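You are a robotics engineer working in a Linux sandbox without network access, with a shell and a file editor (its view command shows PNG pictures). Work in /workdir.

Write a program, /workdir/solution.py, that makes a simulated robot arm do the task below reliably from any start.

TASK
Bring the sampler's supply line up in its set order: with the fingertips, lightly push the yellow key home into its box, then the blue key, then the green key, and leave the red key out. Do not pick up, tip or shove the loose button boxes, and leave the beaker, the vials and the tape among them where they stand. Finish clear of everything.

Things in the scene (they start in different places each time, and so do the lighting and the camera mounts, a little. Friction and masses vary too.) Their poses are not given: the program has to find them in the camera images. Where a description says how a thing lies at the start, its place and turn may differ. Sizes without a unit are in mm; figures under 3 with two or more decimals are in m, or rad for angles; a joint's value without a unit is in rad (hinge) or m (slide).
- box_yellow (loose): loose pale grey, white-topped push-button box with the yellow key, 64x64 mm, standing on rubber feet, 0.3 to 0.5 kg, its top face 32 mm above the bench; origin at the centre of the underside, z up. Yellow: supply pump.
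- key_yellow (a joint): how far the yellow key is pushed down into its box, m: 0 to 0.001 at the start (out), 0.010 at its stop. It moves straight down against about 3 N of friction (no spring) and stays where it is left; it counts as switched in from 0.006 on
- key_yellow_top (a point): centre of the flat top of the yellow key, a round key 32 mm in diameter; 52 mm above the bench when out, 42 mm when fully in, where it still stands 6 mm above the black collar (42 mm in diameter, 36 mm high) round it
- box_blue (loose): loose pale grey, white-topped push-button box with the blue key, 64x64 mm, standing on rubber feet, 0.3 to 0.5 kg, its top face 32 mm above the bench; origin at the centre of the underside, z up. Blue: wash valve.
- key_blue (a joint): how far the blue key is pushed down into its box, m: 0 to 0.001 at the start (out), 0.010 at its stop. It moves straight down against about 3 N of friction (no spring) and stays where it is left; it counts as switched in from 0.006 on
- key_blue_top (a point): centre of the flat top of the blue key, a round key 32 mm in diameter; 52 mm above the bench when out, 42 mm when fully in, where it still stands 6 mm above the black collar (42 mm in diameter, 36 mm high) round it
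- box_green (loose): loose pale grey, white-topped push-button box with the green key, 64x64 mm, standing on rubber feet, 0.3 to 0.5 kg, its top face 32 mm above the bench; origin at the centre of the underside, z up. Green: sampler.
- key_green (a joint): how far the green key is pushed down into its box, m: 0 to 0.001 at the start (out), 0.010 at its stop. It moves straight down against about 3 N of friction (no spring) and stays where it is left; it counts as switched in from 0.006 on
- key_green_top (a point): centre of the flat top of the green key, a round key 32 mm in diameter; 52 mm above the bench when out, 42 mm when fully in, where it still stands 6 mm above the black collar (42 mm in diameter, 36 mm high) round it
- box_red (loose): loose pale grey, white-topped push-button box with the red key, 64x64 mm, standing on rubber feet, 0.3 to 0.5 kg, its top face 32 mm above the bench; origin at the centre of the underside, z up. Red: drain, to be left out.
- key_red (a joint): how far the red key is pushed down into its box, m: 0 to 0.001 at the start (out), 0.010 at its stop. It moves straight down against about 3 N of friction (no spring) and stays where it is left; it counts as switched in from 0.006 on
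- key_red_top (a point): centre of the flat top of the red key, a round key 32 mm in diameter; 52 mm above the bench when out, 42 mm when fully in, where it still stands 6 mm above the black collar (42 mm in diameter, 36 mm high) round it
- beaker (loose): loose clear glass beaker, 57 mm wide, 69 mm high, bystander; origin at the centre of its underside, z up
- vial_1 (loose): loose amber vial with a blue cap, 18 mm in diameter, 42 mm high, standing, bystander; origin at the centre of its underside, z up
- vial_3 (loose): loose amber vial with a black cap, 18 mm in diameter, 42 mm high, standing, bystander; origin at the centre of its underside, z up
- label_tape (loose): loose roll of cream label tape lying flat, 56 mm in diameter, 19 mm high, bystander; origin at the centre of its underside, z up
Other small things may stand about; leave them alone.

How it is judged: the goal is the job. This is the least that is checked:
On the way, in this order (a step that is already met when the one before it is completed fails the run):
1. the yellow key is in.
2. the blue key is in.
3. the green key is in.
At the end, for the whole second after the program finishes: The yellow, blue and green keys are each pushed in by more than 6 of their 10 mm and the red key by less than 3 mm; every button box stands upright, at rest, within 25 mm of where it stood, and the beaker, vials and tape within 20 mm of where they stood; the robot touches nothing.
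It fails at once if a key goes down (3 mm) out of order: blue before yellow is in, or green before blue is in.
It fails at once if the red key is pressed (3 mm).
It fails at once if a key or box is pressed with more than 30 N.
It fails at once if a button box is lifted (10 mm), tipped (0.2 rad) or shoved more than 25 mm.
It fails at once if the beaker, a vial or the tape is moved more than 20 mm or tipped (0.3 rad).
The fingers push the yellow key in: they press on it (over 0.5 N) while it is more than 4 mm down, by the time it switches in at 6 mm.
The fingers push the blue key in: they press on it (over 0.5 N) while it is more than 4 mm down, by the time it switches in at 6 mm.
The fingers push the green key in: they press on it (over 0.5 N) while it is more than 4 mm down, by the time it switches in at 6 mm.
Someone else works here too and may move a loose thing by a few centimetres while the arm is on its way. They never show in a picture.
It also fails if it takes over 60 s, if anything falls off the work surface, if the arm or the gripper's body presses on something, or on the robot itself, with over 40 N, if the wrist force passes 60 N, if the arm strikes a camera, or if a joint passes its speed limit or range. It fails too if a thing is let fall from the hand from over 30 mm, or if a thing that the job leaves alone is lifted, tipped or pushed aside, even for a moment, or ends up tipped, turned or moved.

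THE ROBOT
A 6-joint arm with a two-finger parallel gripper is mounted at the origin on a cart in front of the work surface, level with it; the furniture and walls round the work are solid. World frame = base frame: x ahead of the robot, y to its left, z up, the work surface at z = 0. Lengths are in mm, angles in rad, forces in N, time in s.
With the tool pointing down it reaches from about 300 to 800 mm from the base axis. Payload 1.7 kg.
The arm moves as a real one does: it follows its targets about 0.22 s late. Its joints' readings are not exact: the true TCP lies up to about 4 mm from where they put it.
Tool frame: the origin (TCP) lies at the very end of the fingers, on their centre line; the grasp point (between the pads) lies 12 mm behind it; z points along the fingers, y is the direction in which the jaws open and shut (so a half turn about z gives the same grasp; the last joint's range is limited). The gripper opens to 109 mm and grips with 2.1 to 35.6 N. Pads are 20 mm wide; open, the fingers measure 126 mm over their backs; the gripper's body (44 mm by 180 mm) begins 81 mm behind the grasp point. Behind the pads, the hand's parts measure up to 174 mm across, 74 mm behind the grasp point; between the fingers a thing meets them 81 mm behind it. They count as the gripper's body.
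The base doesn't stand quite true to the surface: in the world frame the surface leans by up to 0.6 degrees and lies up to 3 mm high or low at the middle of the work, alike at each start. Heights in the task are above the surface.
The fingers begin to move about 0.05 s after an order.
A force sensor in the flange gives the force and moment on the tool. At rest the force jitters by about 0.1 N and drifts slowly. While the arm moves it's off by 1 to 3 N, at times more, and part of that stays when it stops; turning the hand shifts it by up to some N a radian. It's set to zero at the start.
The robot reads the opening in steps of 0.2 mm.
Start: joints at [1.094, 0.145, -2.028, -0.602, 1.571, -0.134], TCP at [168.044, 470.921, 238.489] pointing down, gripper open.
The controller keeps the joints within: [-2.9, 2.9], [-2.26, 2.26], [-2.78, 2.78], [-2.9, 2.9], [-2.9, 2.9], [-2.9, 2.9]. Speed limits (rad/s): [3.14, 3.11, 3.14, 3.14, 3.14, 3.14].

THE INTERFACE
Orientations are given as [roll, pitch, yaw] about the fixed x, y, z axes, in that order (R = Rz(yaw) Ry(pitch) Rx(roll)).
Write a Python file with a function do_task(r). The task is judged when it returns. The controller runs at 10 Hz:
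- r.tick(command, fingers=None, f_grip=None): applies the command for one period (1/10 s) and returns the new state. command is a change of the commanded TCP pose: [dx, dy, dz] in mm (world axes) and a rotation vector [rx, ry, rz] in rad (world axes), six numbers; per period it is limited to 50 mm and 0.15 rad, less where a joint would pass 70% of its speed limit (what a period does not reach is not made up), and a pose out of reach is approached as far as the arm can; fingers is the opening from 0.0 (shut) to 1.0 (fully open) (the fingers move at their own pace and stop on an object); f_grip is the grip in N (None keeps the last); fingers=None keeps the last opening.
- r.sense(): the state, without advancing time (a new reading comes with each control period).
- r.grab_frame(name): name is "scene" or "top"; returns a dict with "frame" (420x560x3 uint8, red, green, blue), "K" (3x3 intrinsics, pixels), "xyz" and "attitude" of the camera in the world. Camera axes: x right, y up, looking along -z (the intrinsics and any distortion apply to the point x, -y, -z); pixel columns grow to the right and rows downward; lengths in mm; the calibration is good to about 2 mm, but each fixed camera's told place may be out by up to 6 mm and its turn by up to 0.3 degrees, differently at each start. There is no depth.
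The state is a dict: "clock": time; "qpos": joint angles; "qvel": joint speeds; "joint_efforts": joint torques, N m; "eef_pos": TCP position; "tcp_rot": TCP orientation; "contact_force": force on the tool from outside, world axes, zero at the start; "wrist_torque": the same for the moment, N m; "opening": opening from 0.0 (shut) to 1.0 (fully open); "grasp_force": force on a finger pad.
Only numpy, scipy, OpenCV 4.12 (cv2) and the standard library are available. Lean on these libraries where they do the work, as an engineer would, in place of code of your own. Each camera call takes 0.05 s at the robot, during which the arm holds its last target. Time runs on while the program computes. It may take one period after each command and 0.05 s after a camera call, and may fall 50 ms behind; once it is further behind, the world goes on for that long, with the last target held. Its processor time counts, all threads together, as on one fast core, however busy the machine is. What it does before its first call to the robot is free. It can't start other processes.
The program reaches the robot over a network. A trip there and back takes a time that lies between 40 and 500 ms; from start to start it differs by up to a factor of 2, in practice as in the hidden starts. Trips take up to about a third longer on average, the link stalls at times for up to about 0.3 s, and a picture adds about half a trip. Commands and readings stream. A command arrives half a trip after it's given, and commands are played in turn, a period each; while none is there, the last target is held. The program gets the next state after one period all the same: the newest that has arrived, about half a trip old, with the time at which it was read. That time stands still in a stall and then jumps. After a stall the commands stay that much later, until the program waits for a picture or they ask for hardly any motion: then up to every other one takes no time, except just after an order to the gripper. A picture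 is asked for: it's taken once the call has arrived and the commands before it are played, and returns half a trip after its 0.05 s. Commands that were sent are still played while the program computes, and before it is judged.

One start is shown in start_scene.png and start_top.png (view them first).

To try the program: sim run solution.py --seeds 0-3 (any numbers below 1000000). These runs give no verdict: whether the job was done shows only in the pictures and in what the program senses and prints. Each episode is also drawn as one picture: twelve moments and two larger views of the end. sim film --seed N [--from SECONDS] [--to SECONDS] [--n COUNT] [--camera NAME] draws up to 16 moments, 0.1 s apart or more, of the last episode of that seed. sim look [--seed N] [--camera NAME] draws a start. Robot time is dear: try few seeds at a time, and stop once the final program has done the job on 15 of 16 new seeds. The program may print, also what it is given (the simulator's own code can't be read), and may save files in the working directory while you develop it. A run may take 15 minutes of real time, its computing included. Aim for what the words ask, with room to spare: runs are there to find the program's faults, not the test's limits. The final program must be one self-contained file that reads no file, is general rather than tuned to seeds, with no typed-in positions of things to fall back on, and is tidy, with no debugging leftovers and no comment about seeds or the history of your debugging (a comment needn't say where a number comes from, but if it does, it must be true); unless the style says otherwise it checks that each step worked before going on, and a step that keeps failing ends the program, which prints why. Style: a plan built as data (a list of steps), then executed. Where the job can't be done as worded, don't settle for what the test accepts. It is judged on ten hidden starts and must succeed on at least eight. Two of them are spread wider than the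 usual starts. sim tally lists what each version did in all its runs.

View /workdir/start_scene.png

View /workdir/start_top.png

```bash
cd /workdir; ls -la; sim --help; sim run --help; sim look --help; sim film --help
```

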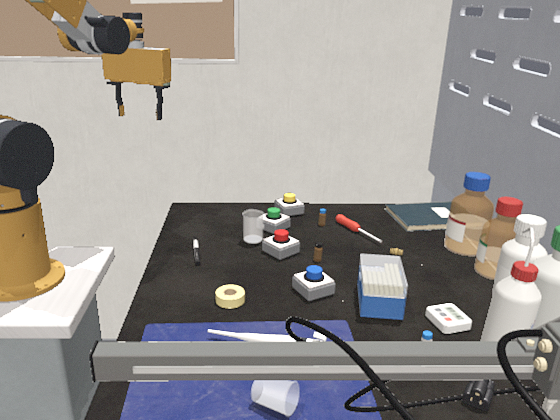

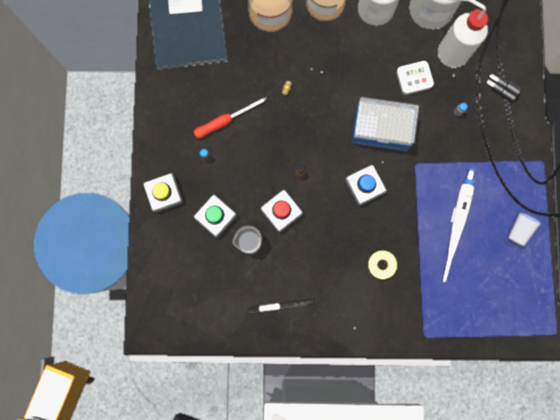

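```text
total 668
drwxr-xr-x  3 agent agent   4096 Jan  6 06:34 .
drwxr-xr-x 23 root  root    4096 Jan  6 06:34 ..
drwxr-xr-x  2 agent agent   4096 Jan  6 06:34 pics
-rw-r--r--  1 agent agent 373925 Jan  1  1970 start_scene.png
-rw-r--r--  1 agent agent 292119 Jan  1  1970 start_top.png
usage: sim [-h] {run,look,film,tally} ...

positional arguments:
  {run,look,film,tally}

options:
  -h, --help            show this help message and exit
usage: sim run [-h] [--seeds SEEDS] [--film] program

positional arguments:
  program

options:
  -h, --help     show this help message and exit
  --seeds SEEDS
  --film
usage: sim look [-h] [--seed SEED] [--camera CAMERA]

options:
  -h, --help       show this help message and exit
  --seed SEED
  --camera CAMERA
usage: sim film [-h] [--seed SEED] [--from START] [--to STOP] [--n N]
                [--camera CAMERA]

options:
  -h, --help       show this help message and exit
  --seed SEED
  --from START
  --to STOP
  --n N
  --camera CAMERA
```

```bash
cd /workdir; for s in 1 2 3 4 5 6; do sim look --seed $s --camera top;  sim look --seed $s --camera scene; done; ls pics; python3 -c "import cv2,scipy,numpy;print(cv2.__version__,scipy.__version__,numpy.__version__)"
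```

```text
picture: /workdir/pics/look_1.png
picture: /workdir/pics/look_2.png
picture: /workdir/pics/look_3.png
picture: /workdir/pics/look_4.png
picture: /workdir/pics/look_5.png
picture: /workdir/pics/look_6.png
picture: /workdir/pics/look_7.png
picture: /workdir/pics/look_8.png
picture: /workdir/pics/look_9.png
picture: /workdir/pics/look_10.png
picture: /workdir/pics/look_11.png
picture: /workdir/pics/look_12.png
look_1.png
look_10.png
look_11.png
look_12.png
look_2.png
look_3.png
look_4.png
look_5.png
look_6.png
look_7.png
look_8.png
look_9.png
4.12.0 1.16.1 2.3.5
```

```bash
cd /workdir; python3 -c "
import cv2,numpy as np
im=[cv2.imread(f'pics/look_{i}.png') for i in range(1,13)]
print([i.shape for i in im])
cv2.imwrite('m1.png',np.vstack([np.hstack(im[0:6:2]),np.hstack(im[6:12:2])]))
cv2.imwrite('m2.png',np.vstack([np.hstack(im[1:6:2]),np.hstack(im[7:12:2])]))
"
```

View /workdir/m1.png

View /workdir/m2.png

```text
[(420, 560, 3), (420, 560, 3), (420, 560, 3), (420, 560, 3), (420, 560, 3), (420, 560, 3), (420, 560, 3), (420, 560, 3), (420, 560, 3), (420, 560, 3), (420, 560, 3), (420, 560, 3)]
```

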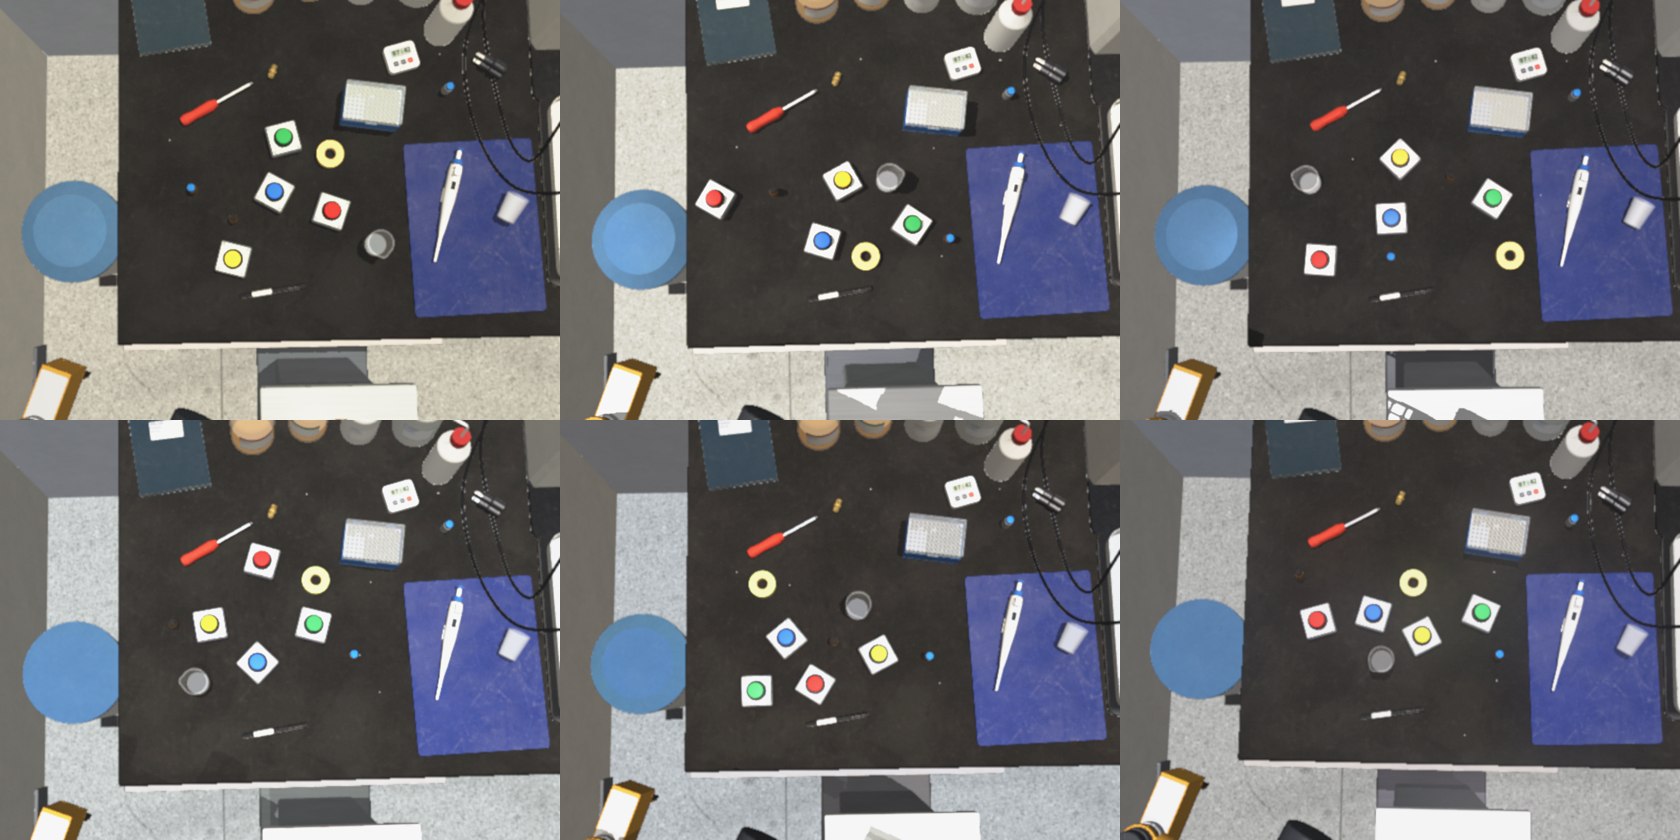

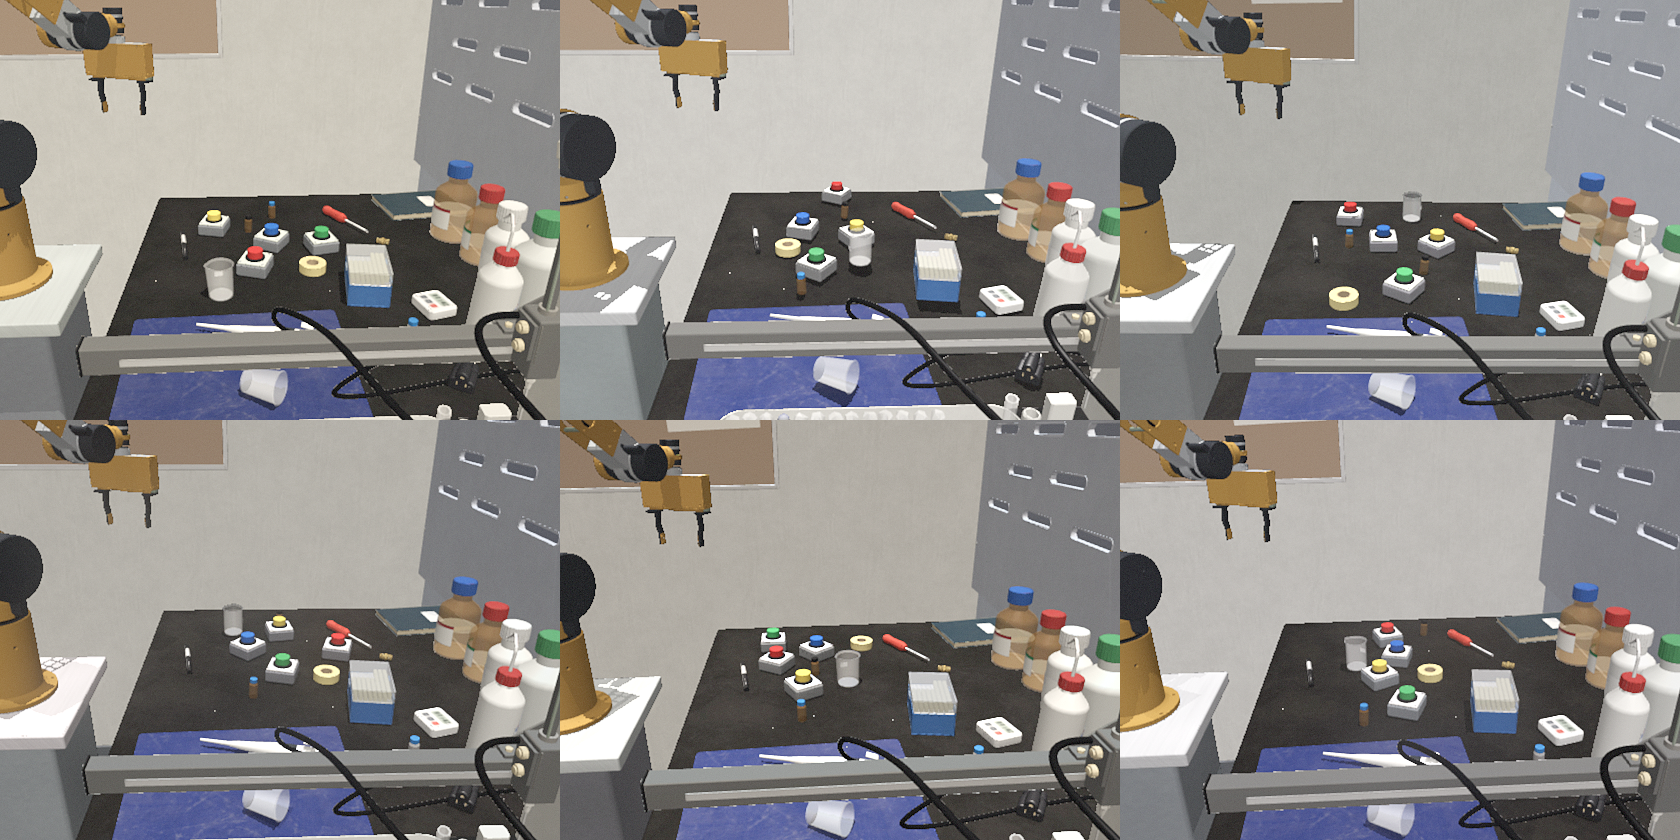

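```bash
cd /workdir; mkdir -p d; cat > probe.py <<'E'
import numpy as np, cv2, pickle
from scipy.spatial.transform import Rotation as Ro
def do_task(r):
    np.set_printoptions(precision=3,suppress=True,linewidth=200)
    s=r.sense(); print(s)
    F=[]
    def snap():
        for n in ('top','scene'):
            f=r.grab_frame(n); F.append((n,f,r.sense())); print(n,r.sense()['clock'])
    snap()
    for n,f,_ in F: print({k:v for k,v in f.items() if k!='frame'})
    p=np.array(s['eef_pos'],float); R=Ro.from_euler('xyz',s['tcp_rot'])
    def go(P,Rn,n):
        nonlocal p,R
        dv=(Rn*R.inv()).as_rotvec(); d=np.array(P)-p
        u=np.diff((1-np.cos(np.linspace(0,np.pi,n+1)))/2)
        for a in list(u)+[0]*10:
            s=r.tick(list(d*a)+list(dv*a),fingers=0.0)
            print(round(s['clock'],2),np.array(s['eef_pos']),np.array(s['tcp_rot']),np.array(s['contact_force']),np.array(s['qpos']),s['opening'])
        p=np.array(P,float);R=Rn
        snap()
    D=Ro.from_euler('xyz',[np.pi,0,0]); 
    y0=s['tcp_rot'][2]; print('yaw',y0)
    base=min([0,np.pi,-np.pi],key=lambda a:abs(a-y0)); D=Ro.from_euler('xyz',[np.pi,0,base])
    go([480,150,130],D,25)
    go([480,150,110],Ro.from_rotvec([0,-0.5,0])*D,12)
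    go([480,-80,110],Ro.from_rotvec([0,-0.5,0])*D,15)
    pickle.dump(F,open('d/probe.pkl','wb'))
E
sim run probe.py --seeds 1
```

```text
seed 1: ran (11.2 s)
  peaks (forces smoothed over 0.04 s; joint_speed as a share of its limit): {'wrist_N': 0.44, 'joint_speed': 0.52}
  printed:
    {'clock': 0.0, 'qpos': array([ 1.094,  0.146, -2.029, -0.602,  1.571, -0.134]), 'qvel': array([-0.   ,  0.   , -0.   , -0.001,  0.001,  0.001]), 'joint_efforts': array([  0.055, -17.298,  12.95 ,  -3.175,   0.009,   0.008]), 'eef_pos': array([167.831, 470.514, 237.659]), 'tcp_rot': array([-3.141,  0.002,  1.228]), 'contact_force': array([0., 0., 0.]), 'wrist_torque': array([0.008, 0.005, 0.003]), 'grasp_force': 0.0, 'opening': 1.0003401360544217}
    top 0.15
    scene 0.3333
    {'K': array([[659.74 ,   0.   , 271.751],
           [  0.   , 659.74 , 214.131],
           [  0.   ,   0.   ,   1.   ]]), 'xyz': array([ 371.05 ,  141.228, 1363.636]), 'attitude': array([ 0.093, -0.002, -1.59 ])}
    {'K': array([[512.912,   0.   , 265.867],
           [  0.   , 512.912, 218.954],
           [  0.   ,   0.   ,   1.   ]]), 'xyz': array([ 483.067, -940.909,  527.108]), 'attitude': array([ 1.164, -0.002, -0.049])}
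    yaw 1.2279925192493961
    0.44 [167.853 470.51  237.667] [-3.141  0.002  1.228] [-0.08  -0.174 -0.054] [ 1.094  0.146 -2.029 -0.602  1.571 -0.134] 1.0003401360544217
    0.55 [167.825 470.512 237.647] [-3.141  0.002  1.228] [-0.062 -0.003  0.409] [ 1.094  0.146 -2.029 -0.602  1.571 -0.134] 0.9685328185328186
    0.64 [167.849 470.499 237.65 ] [-3.141  0.002  1.228] [-0.118  0.176  0.145] [ 1.094  0.146 -2.029 -0.602  1.571 -0.134] 0.855616841331127
    0.75 [169.156 469.186 236.789] [-3.141  0.004  1.223] [-0.573  1.372 -1.24 ] [ 1.09   0.145 -2.031 -0.602  1.571 -0.132] 0.7013513513513513
    0.85 [172.889 465.329 235.163] [-3.141  0.004  1.208] [-0.546  0.341  0.523] [ 1.08   0.142 -2.042 -0.609  1.571 -0.128] 0.5582184225041368
    0.94 [178.421 459.933 233.825] [-3.141  0.003  1.187] [-0.964  2.028  0.012] [ 1.065  0.137 -2.056 -0.619  1.571 -0.122] 0.42462768891340325
    1.05 [187.357 451.183 231.454] [-3.141  0.001  1.152] [-0.969  0.137  0.47 ] [ 1.04   0.128 -2.077 -0.633  1.571 -0.112] 0.2687718330575473
    1.15 [197.688 440.84  228.19 ] [-3.142  0.     1.112] [-1.377  0.316 -1.383] [ 1.01   0.121 -2.101 -0.65   1.571 -0.102] 0.12404853833425263
    1.25 [209.864 428.578 224.155] [-3.142  0.     1.065] [-0.633  0.235  0.741] [ 0.975  0.113 -2.127 -0.67   1.571 -0.09 ] 0.019084390512961943
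    1.35 [223.772 414.518 219.428] [-3.142 -0.     1.011] [-1.228  0.289  0.252] [ 0.933  0.107 -2.156 -0.692  1.571 -0.077] 0.004771097628240486
    1.45 [239.274 398.834 214.184] [ 3.142 -0.     0.95 ] [-0.002  1.196 -0.45 ] [ 0.886  0.103 -2.184 -0.717  1.571 -0.064] 0.004771097628240486
    1.55 [256.102 381.778 208.514] [ 3.142 -0.001  0.885] [-1.395  1.002 -0.081] [ 0.834  0.102 -2.212 -0.744  1.571 -0.051] 0.004771097628240486
    1.65 [273.98  363.741 203.761] [ 3.141 -0.004  0.815] [-2.127  0.962 -0.577] [ 0.778  0.102 -2.237 -0.772  1.571 -0.037] 0.004771097628240486
    1.75 [292.231 345.695 199.271] [ 3.141 -0.008  0.744] [-2.461  0.214 -0.48 ] [ 0.721  0.106 -2.258 -0.801  1.571 -0.024] 0.004771097628240486
    1.85 [310.962 326.635 193.045] [ 3.142 -0.008  0.671] [-1.532  0.536  2.046] [ 0.661  0.118 -2.275 -0.831  1.571 -0.01 ] 0.004771097628240486
    1.95 [330.137 306.97  186.34 ] [-3.142 -0.008  0.595] [-1.396  0.591 -0.665] [ 0.6    0.136 -2.288 -0.861  1.571  0.005] 0.004771097628240486
    2.04 [347.753 288.883 180.252] [-3.141 -0.008  0.526] [-3.907  0.265  0.286] [ 0.545  0.156 -2.294 -0.887  1.571  0.019] 0.004771097628240486
    2.15 [368.123 267.754 173.116] [-3.141 -0.008  0.445] [-2.498  1.531 -0.29 ] [ 0.482  0.184 -2.296 -0.916  1.571  0.036] 0.004771097628240486
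    2.25 [384.602 248.148 165.315] [-3.141 -0.004  0.373] [-1.619  1.032 -0.455] [ 0.426  0.212 -2.296 -0.941  1.571  0.053] 0.004771097628240486
    2.35 [400.408 229.828 158.172] [-3.142 -0.     0.305] [-2.982  0.318  0.077] [ 0.376  0.242 -2.29  -0.961  1.571  0.07 ] 0.004771097628240486
    2.45 [416.451 213.362 152.77 ] [-3.142 -0.     0.242] [-3.544 -0.764 -0.025] [ 0.33   0.271 -2.277 -0.978  1.571  0.088] 0.004771097628240486
    2.53 [428.636 200.722 148.609] [-3.142 -0.     0.194] [-4.365  0.861 -0.059] [ 0.296  0.295 -2.265 -0.989  1.571  0.102] 0.004771097628240486
    2.65 [443.618 185.002 143.283] [-3.142 -0.     0.134] [-3.679  0.313  0.821] [ 0.256  0.325 -2.247 -1.001  1.571  0.121] 0.004771097628240486
    2.74 [453.864 174.649 139.843] [-3.142 -0.001  0.095] [-4.251 -0.679  0.733] [ 0.23   0.346 -2.232 -1.008  1.571  0.135] 0.004771097628240486
    2.85 [464.256 165.291 136.533] [-3.141 -0.001  0.058] [-3.793 -0.062  0.384] [ 0.206  0.368 -2.214 -1.013  1.571  0.148] 0.004771097628240486
    2.95 [471.188 158.834 133.897] [-3.141 -0.001  0.033] [-5.34   0.022  0.416] [ 0.19   0.384 -2.202 -1.016  1.571  0.158] 0.004771097628240486
    3.04 [475.436 154.71  132.256] [ 3.141 -0.001  0.017] [-4.237  0.463 -0.265] [ 0.181  0.394 -2.194 -1.018  1.57   0.164] 0.004771097628240486
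    3.15 [478.164 152.176 131.36 ] [ 3.141 -0.001  0.007] [-4.077  1.034  0.025] [ 0.175  0.4   -2.189 -1.019  1.57   0.168] 0.004771097628240486
    3.25 [479.275 151.297 131.18 ] [ 3.142 -0.002  0.003] [-3.824  0.774 -0.498] [ 0.173  0.402 -2.187 -1.02   1.57   0.169] 0.004771097628240486
    3.35 [479.765 150.977 131.168] [-3.142 -0.002  0.002] [-5.158  0.144  0.169] [ 0.172  0.403 -2.186 -1.02   1.57   0.17 ] 0.004771097628240486
    3.43 [479.951 150.752 131.089] [ 3.141 -0.002  0.001] [-5.17   0.804  0.301] [ 0.171  0.403 -2.185 -1.02   1.57   0.17 ] 0.004771097628240486
    3.55 [480.081 150.619 130.988] [ 3.141 -0.002  0.001] [-4.248  1.351  0.014] [ 0.171  0.404 -2.185 -1.02   1.57   0.171] 0.004771097628240486
    3.65 [480.15  150.525 130.921] [ 3.141 -0.002  0.   ] [-4.627  1.02  -0.257] [ 0.171  0.404 -2.185 -1.02   1.57   0.171] 0.004771097628240486
    3.75 [480.173 150.461 130.88 ] [ 3.141 -0.002  0.   ] [-4.197  1.172 -0.476] [ 0.171  0.404 -2.185 -1.02   1.57   0.171] 0.004771097628240486
    3.85 [480.205 150.417 130.863] [ 3.141 -0.002  0.   ] [-4.501  1.503 -0.494] [ 0.171  0.404 -2.185 -1.02   1.57   0.171] 0.004771097628240486
    top 4.075
    scene 4.275
    4.38 [480.208 150.4   130.832] [ 3.141 -0.002  0.   ] [-4.592  1.516 -0.465] [ 0.171  0.404 -2.185 -1.02   1.57   0.171] 0.004771097628240486
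    4.47 [480.224 150.4   130.838] [ 3.141 -0.002  0.   ] [-4.904  1.484 -0.848] [ 0.171  0.404 -2.185 -1.02   1.57   0.171] 0.004771097628240486
    4.56 [481.484 150.586 131.742] [-3.141 -0.007 -0.   ] [-4.607  1.1   -0.404] [ 0.171  0.405 -2.185 -1.026  1.57   0.171] 0.004771097628240486
    4.67 [483.718 150.424 133.022] [-3.14  -0.025 -0.001] [-4.666  0.21  -0.144] [ 0.171  0.409 -2.193 -1.056  1.568  0.172] 0.004771097628240486
    4.77 [483.857 149.589 131.983] [-3.141 -0.046 -0.003] [-4.569  1.042  0.338] [ 0.171  0.417 -2.213 -1.105  1.564  0.173] 0.004771097628240486
    4.88 [484.516 148.733 130.372] [-3.141 -0.086 -0.005] [-4.186  0.275  0.577] [ 0.172  0.436 -2.248 -1.197  1.557  0.176] 0.004771097628240486
    4.97 [484.93  148.656 128.244] [-3.141 -0.134 -0.005] [-4.821 -0.02   0.323] [ 0.176  0.465 -2.288 -1.314  1.548  0.179] 0.004771097628240486
    5.08 [485.214 148.755 125.619] [-3.141 -0.19  -0.005] [-5.362  0.245 -0.247] [ 0.181  0.508 -2.331 -1.455  1.537  0.182] 0.004771097628240486
    5.17 [485.348 148.812 122.944] [-3.141 -0.245 -0.005] [-5.15   0.604  0.175] [ 0.186  0.56  -2.369 -1.599  1.526  0.185] 0.004771097628240486
    5.28 [485.175 148.83  119.628] [-3.141 -0.31  -0.005] [-4.351 -0.017 -0.595] [ 0.192  0.633 -2.407 -1.774  1.512  0.187] 0.004771097628240486
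    5.36 [484.814 148.819 117.109] [-3.141 -0.358 -0.005] [-5.187 -0.455 -0.632] [ 0.197  0.694 -2.429 -1.903  1.501  0.189] 0.004771097628240486
    5.47 [484.135 148.744 114.168] [-3.141 -0.411 -0.005] [-5.497  0.349 -0.76 ] [ 0.202  0.769 -2.448 -2.05   1.489  0.19 ] 0.004771097628240486
    5.57 [483.398 148.641 111.962] [ 3.142 -0.45  -0.005] [-4.512  0.656 -0.372] [ 0.207  0.827 -2.458 -2.156  1.479  0.191] 0.004771097628240486
    5.67 [482.705 148.549 110.462] [ 3.141 -0.476 -0.005] [-5.715 -0.027 -1.165] [ 0.209  0.868 -2.463 -2.226  1.473  0.191] 0.004771097628240486
    5.78 [482.406 148.506 110.228] [-3.141 -0.492 -0.005] [-5.536  0.283 -0.822] [ 0.211  0.89  -2.465 -2.267  1.47   0.191] 0.004771097628240486
    5.87 [482.017 148.809 110.791] [-3.141 -0.499 -0.004] [-5.238  0.029 -1.299] [ 0.212  0.897 -2.467 -2.282  1.468  0.191] 0.004771097628240486
    5.97 [481.497 149.49  111.601] [-3.141 -0.503 -0.003] [-6.628  0.357 -1.317] [ 0.214  0.899 -2.469 -2.29   1.467  0.191] 0.004771097628240486
    6.08 [481.1   149.964 111.763] [-3.141 -0.504 -0.002] [-5.405  0.065 -0.947] [ 0.216  0.9   -2.47  -2.293  1.467  0.191] 0.004771097628240486
    6.17 [480.768 150.211 111.544] [-3.141 -0.503 -0.001] [-6.024  0.173 -1.516] [ 0.216  0.9   -2.471 -2.294  1.467  0.191] 0.004771097628240486
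    6.28 [480.546 150.337 111.296] [-3.142 -0.503 -0.   ] [-6.108  0.296 -1.3  ] [ 0.217  0.901 -2.471 -2.294  1.467  0.191] 0.004771097628240486
    6.36 [480.421 150.377 111.128] [ 3.142 -0.503 -0.   ] [-6.102  0.549 -1.673] [ 0.217  0.901 -2.471 -2.294  1.467  0.191] 0.004771097628240486
    6.47 [480.317 150.398 110.981] [ 3.141 -0.502 -0.   ] [-5.689  0.496 -1.428] [ 0.217  0.902 -2.471 -2.294  1.467  0.191] 0.004771097628240486
    top 6.6917
    scene 6.9083
    7.01 [480.208 150.413 110.826] [ 3.141 -0.502 -0.   ] [-5.453  0.263 -1.3  ] [ 0.217  0.902 -2.471 -2.294  1.467  0.191] 0.004771097628240486
    7.11 [480.188 150.401 110.811] [ 3.141 -0.502  0.   ] [-5.53   0.889 -1.112] [ 0.217  0.902 -2.471 -2.294  1.467  0.191] 0.004771097628240486
    7.21 [479.935 150.331 110.959] [ 3.141 -0.502 -0.   ] [-5.93   0.301 -1.217] [ 0.217  0.902 -2.472 -2.296  1.467  0.191] 0.004771097628240486
    7.3 [479.684 148.385 111.087] [ 3.141 -0.503  0.003] [-5.855  0.456 -2.073] [ 0.212  0.904 -2.476 -2.302  1.47   0.184] 0.004771097628240486
    7.41 [479.845 140.611 111.044] [ 3.141 -0.503  0.003] [-6.153  0.691 -0.852] [ 0.192  0.908 -2.484 -2.316  1.48   0.166] 0.004771097628240486
    7.51 [480.106 128.642 110.889] [ 3.141 -0.502  0.002] [-5.71   0.05  -0.718] [ 0.162  0.914 -2.495 -2.335  1.494  0.14 ] 0.004771097628240486
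    7.61 [480.316 113.222 110.719] [ 3.141 -0.502  0.001] [-5.904  1.291 -2.338] [ 0.122  0.921 -2.509 -2.358  1.512  0.106] 0.004771097628240486
    7.71 [480.474  94.83  110.554] [ 3.141 -0.501  0.001] [-5.16   0.953 -1.039] [ 0.074  0.929 -2.524 -2.382  1.535  0.064] 0.004771097628240486
    7.81 [480.598  73.863 110.369] [ 3.141 -0.5    0.001] [-5.875  1.251 -0.574] [ 0.019  0.937 -2.538 -2.405  1.562  0.016] 0.004771097628240486
    7.91 [480.69   51.228 110.216] [ 3.141 -0.5    0.001] [-6.196  0.401 -1.176] [-0.042  0.943 -2.55  -2.422  1.591 -0.037] 0.004771097628240486
    8.01 [480.729  27.977 110.115] [ 3.141 -0.499 -0.   ] [-6.084  1.297 -1.09 ] [-0.104  0.945 -2.559 -2.431  1.62  -0.091] 0.004771097628240486
    8.11 [480.63    5.743 109.927] [ 3.141 -0.499 -0.001] [-5.318  0.878 -1.233] [-0.164  0.946 -2.564 -2.433  1.648 -0.144] 0.004771097628240486
    8.21 [480.643 -15.466 110.112] [ 3.141 -0.502 -0.001] [-5.525  1.623 -2.558] [-0.221  0.946 -2.566 -2.433  1.675 -0.193] 0.004771097628240486
    8.3 [480.064 -32.738 109.586] [ 3.141 -0.501 -0.002] [-5.811  1.03  -1.114] [-0.267  0.944 -2.566 -2.426  1.696 -0.233] 0.004771097628240486
    8.41 [478.729 -50.076 108.892] [-3.141 -0.498 -0.003] [-4.955  0.824 -1.371] [-0.313  0.937 -2.566 -2.411  1.717 -0.274] 0.004771097628240486
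    8.49 [477.888 -60.842 108.702] [-3.141 -0.497 -0.004] [-4.964  0.34  -1.699] [-0.341  0.932 -2.565 -2.399  1.73  -0.299] 0.004771097628240486
    8.61 [478.298 -71.497 108.906] [-3.14  -0.498 -0.003] [-5.82   1.415 -1.762] [-0.368  0.925 -2.56  -2.383  1.743 -0.323] 0.004771097628240486
    8.71 [479.154 -76.144 109.873] [-3.141 -0.5   -0.002] [-5.56   0.151 -1.502] [-0.379  0.92  -2.556 -2.374  1.748 -0.334] 0.004771097628240486
    8.81 [479.652 -77.914 110.425] [ 3.142 -0.501 -0.   ] [-5.515  1.131 -1.26 ] [-0.383  0.917 -2.554 -2.37   1.751 -0.339] 0.004771097628240486
    8.91 [479.924 -78.567 110.625] [ 3.141 -0.502  0.   ] [-6.182  0.489 -1.376] [-0.385  0.915 -2.553 -2.368  1.752 -0.342] 0.004771097628240486
    9.01 [480.062 -78.906 110.698] [ 3.141 -0.502  0.001] [-5.964  0.759 -1.676] [-0.386  0.915 -2.553 -2.367  1.753 -0.342] 0.004771097628240486
    9.09 [480.121 -79.117 110.75 ] [ 3.141 -0.502  0.001] [-5.664  0.504 -1.684] [-0.386  0.915 -2.552 -2.366  1.753 -0.343] 0.004771097628240486
    9.21 [480.161 -79.313 110.792] [ 3.141 -0.502  0.   ] [-5.853  0.332 -1.125] [-0.386  0.914 -2.552 -2.366  1.753 -0.343] 0.004771097628240486
    9.31 [480.186 -79.443 110.808] [ 3.141 -0.502  0.   ] [-5.743  0.909 -1.442] [-0.387  0.914 -2.552 -2.366  1.753 -0.343] 0.004771097628240486
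    9.4 [480.211 -79.503 110.838] [ 3.141 -0.502  0.   ] [-5.762  0.713 -1.546] [-0.387  0.914 -2.552 -2.366  1.753 -0.343] 0.004771097628240486
    top 9.6417
    scene 9.85
seed 1 drawn, picture: /workdir/pics/film_1_1.png
1 run
```

```bash
cd /workdir; python3 -c "
import cv2,numpy as np,pickle
F=pickle.load(open('d/probe.pkl','rb'))
t=[cv2.resize(f['frame'][60:330,130:430,::-1],None,fx=2,fy=2,interpolation=cv2.INTER_CUBIC) for n,f,s in F[2:] if n=='top']
c=[cv2.resize(f['frame'][60:330,130:430,::-1],None,fx=2,fy=2,interpolation=cv2.INTER_CUBIC) for n,f,s in F[2:] if n=='scene']
cv2.imwrite('m1.png',np.vstack([np.hstack(t),np.hstack(c)]))
"
```

View /workdir/m1.png

View /workdir/pics/film_1_1.png

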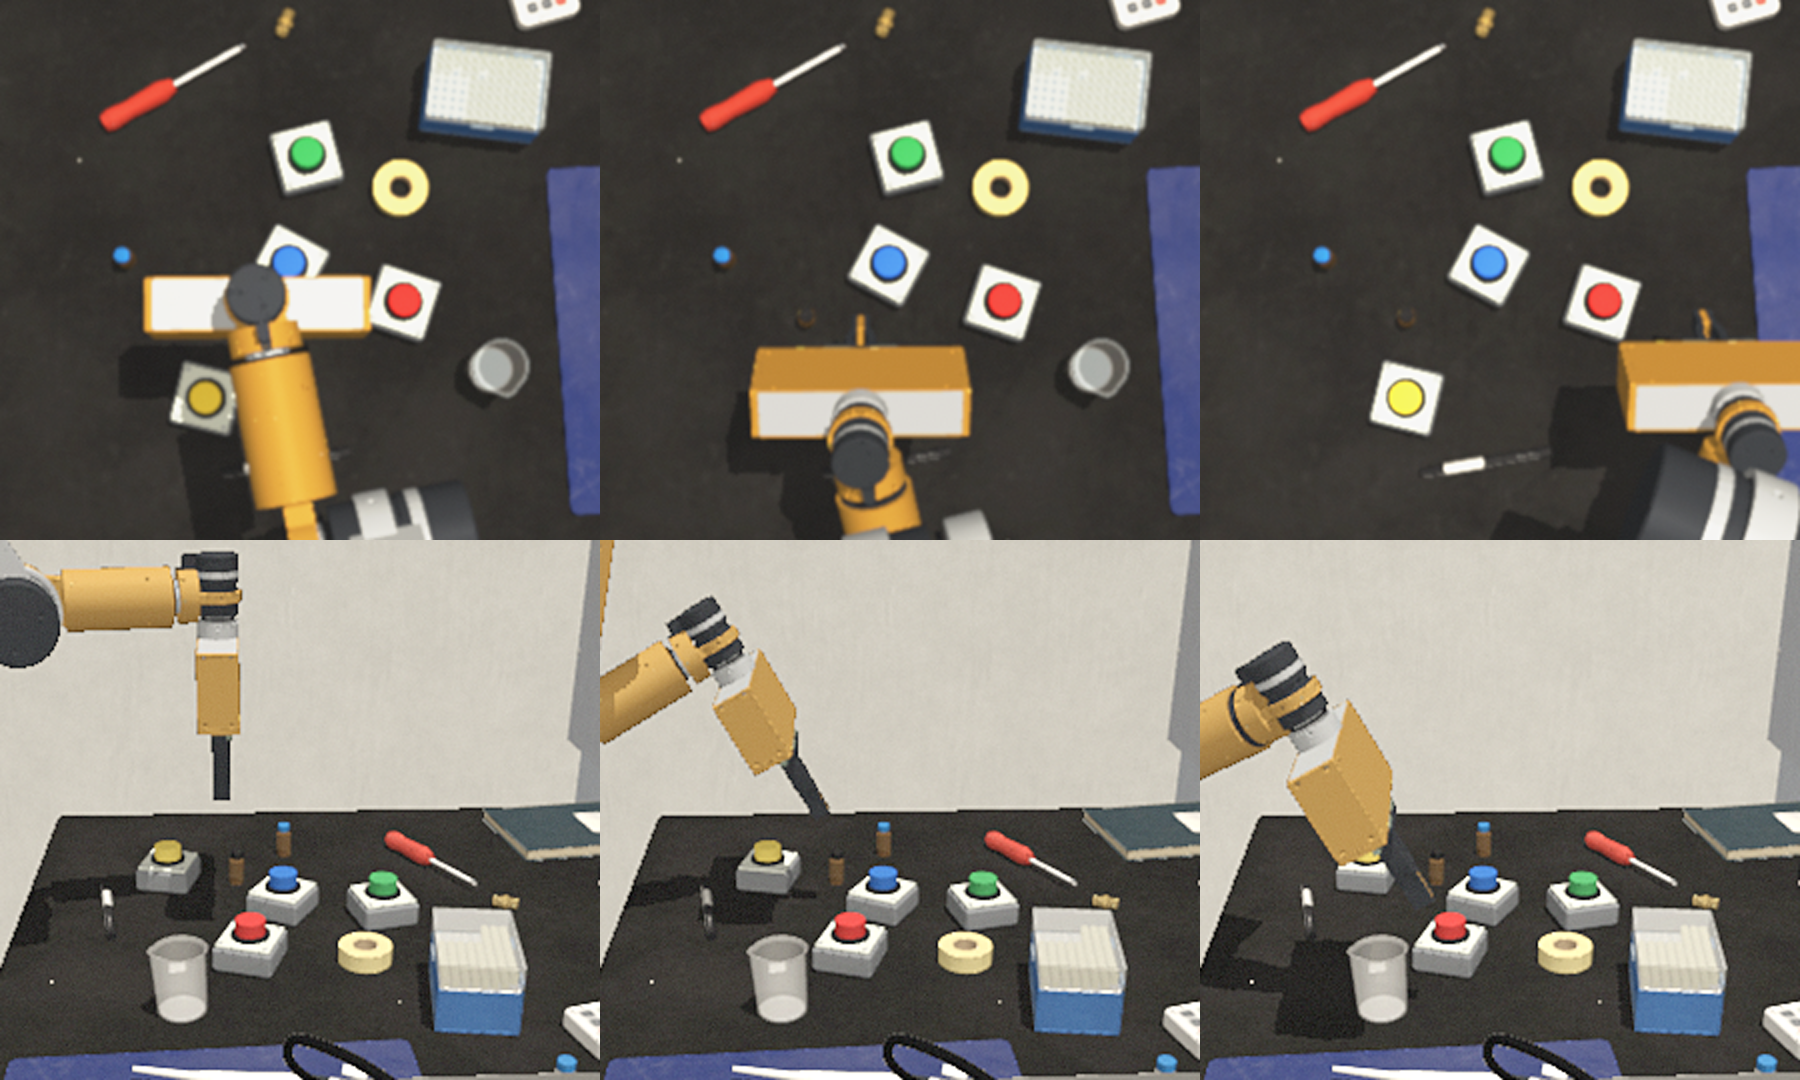

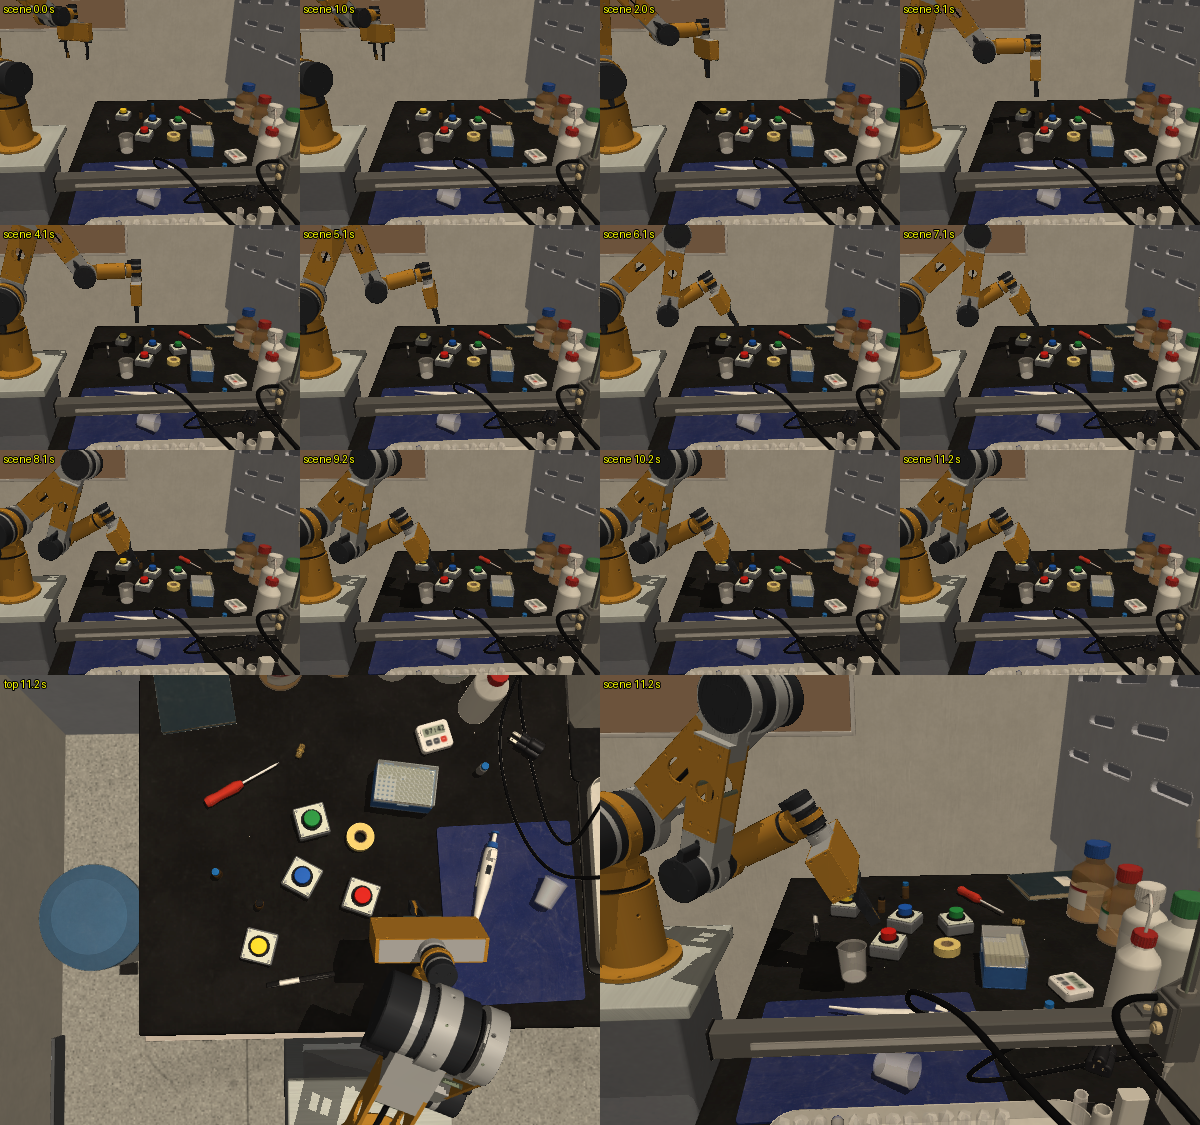

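```bash
cd /workdir; cat > an.py <<'E'
import cv2,numpy as np,pickle
from scipy.spatial.transform import Rotation as Ro
F=pickle.load(open('d/probe.pkl','rb'))
def proj(f,P):
    c=(P-f['xyz'])@Ro.from_euler('xyz',f['attitude']).as_matrix()*[1,-1,-1]
    u=c@f['K'].T; return u[...,:2]/u[...,2:]
out=[]
for n,f,s in F[2:]:
    R=Ro.from_euler('xyz',s['tcp_rot']).as_matrix()
    if n=='top':
        y,x=np.meshgrid(np.arange(-120,120,.25),np.arange(-40,40,.25))
        P=np.stack([x,y,np.full_like(x,-170)],-1)@R.T+s['eef_pos']
        out.append(cv2.remap(f['frame'],proj(f,P).astype('f4'),None,cv2.INTER_CUBIC))
n,f,s=F[3]
R=Ro.from_euler('xyz',s['tcp_rot']).as_matrix()
z,x=np.meshgrid(np.arange(-220,20,.25),np.arange(-40,40,.25))
P=np.stack([x,np.full_like(x,90),z],-1)@R.T+s['eef_pos']
out.append(cv2.remap(f['frame'],proj(f,P).astype('f4'),None,cv2.INTER_CUBIC))
cv2.imwrite('m1.png',np.vstack(out)[...,::-1])
for i in range(1,13,2):
    im=cv2.imread(f'pics/look_{i}.png');h=cv2.cvtColor(im,cv2.COLOR_BGR2HSV)
    m=((h[...,1]>80)&(h[...,2]>110)).astype('u1')
    n,l,st,c=cv2.connectedComponentsWithStats(m)
    print(i,[(st[k,4].item(),np.median(h[l==k],0).astype(int).tolist()) for k in range(1,n) if 120<st[k,4]<700 and 100<c[k,1]<300])
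E
python3 an.py
```

View /workdir/m1.png

```text
1 [(432, [3, 189, 228]), (199, [66, 155, 214]), (575, [29, 89, 247]), (269, [116, 112, 128]), (218, [107, 172, 238]), (231, [2, 189, 246]), (250, [30, 165, 247])]
3 [(417, [3, 183, 233]), (273, [117, 116, 140]), (226, [30, 171, 247]), (212, [1, 168, 247]), (207, [67, 149, 220]), (221, [108, 162, 243]), (161, [23, 108, 227])]
5 [(410, [3, 185, 222]), (266, [117, 119, 130]), (223, [29, 151, 247]), (205, [68, 141, 226]), (214, [107, 143, 240]), (170, [23, 106, 220]), (223, [1, 168, 245])]
7 [(451, [4, 179, 245]), (215, [1, 171, 247]), (316, [116, 120, 162]), (230, [30, 157, 247]), (218, [69, 141, 242]), (235, [102, 150, 247])]
9 [(417, [3, 184, 241]), (284, [117, 116, 148]), (217, [105, 158, 246]), (223, [30, 139, 246]), (228, [2, 164, 246]), (217, [69, 126, 244])]
11 [(411, [3, 184, 230]), (283, [117, 123, 145]), (212, [108, 151, 243]), (205, [68, 136, 233]), (214, [1, 166, 243]), (223, [30, 139, 243])]
```

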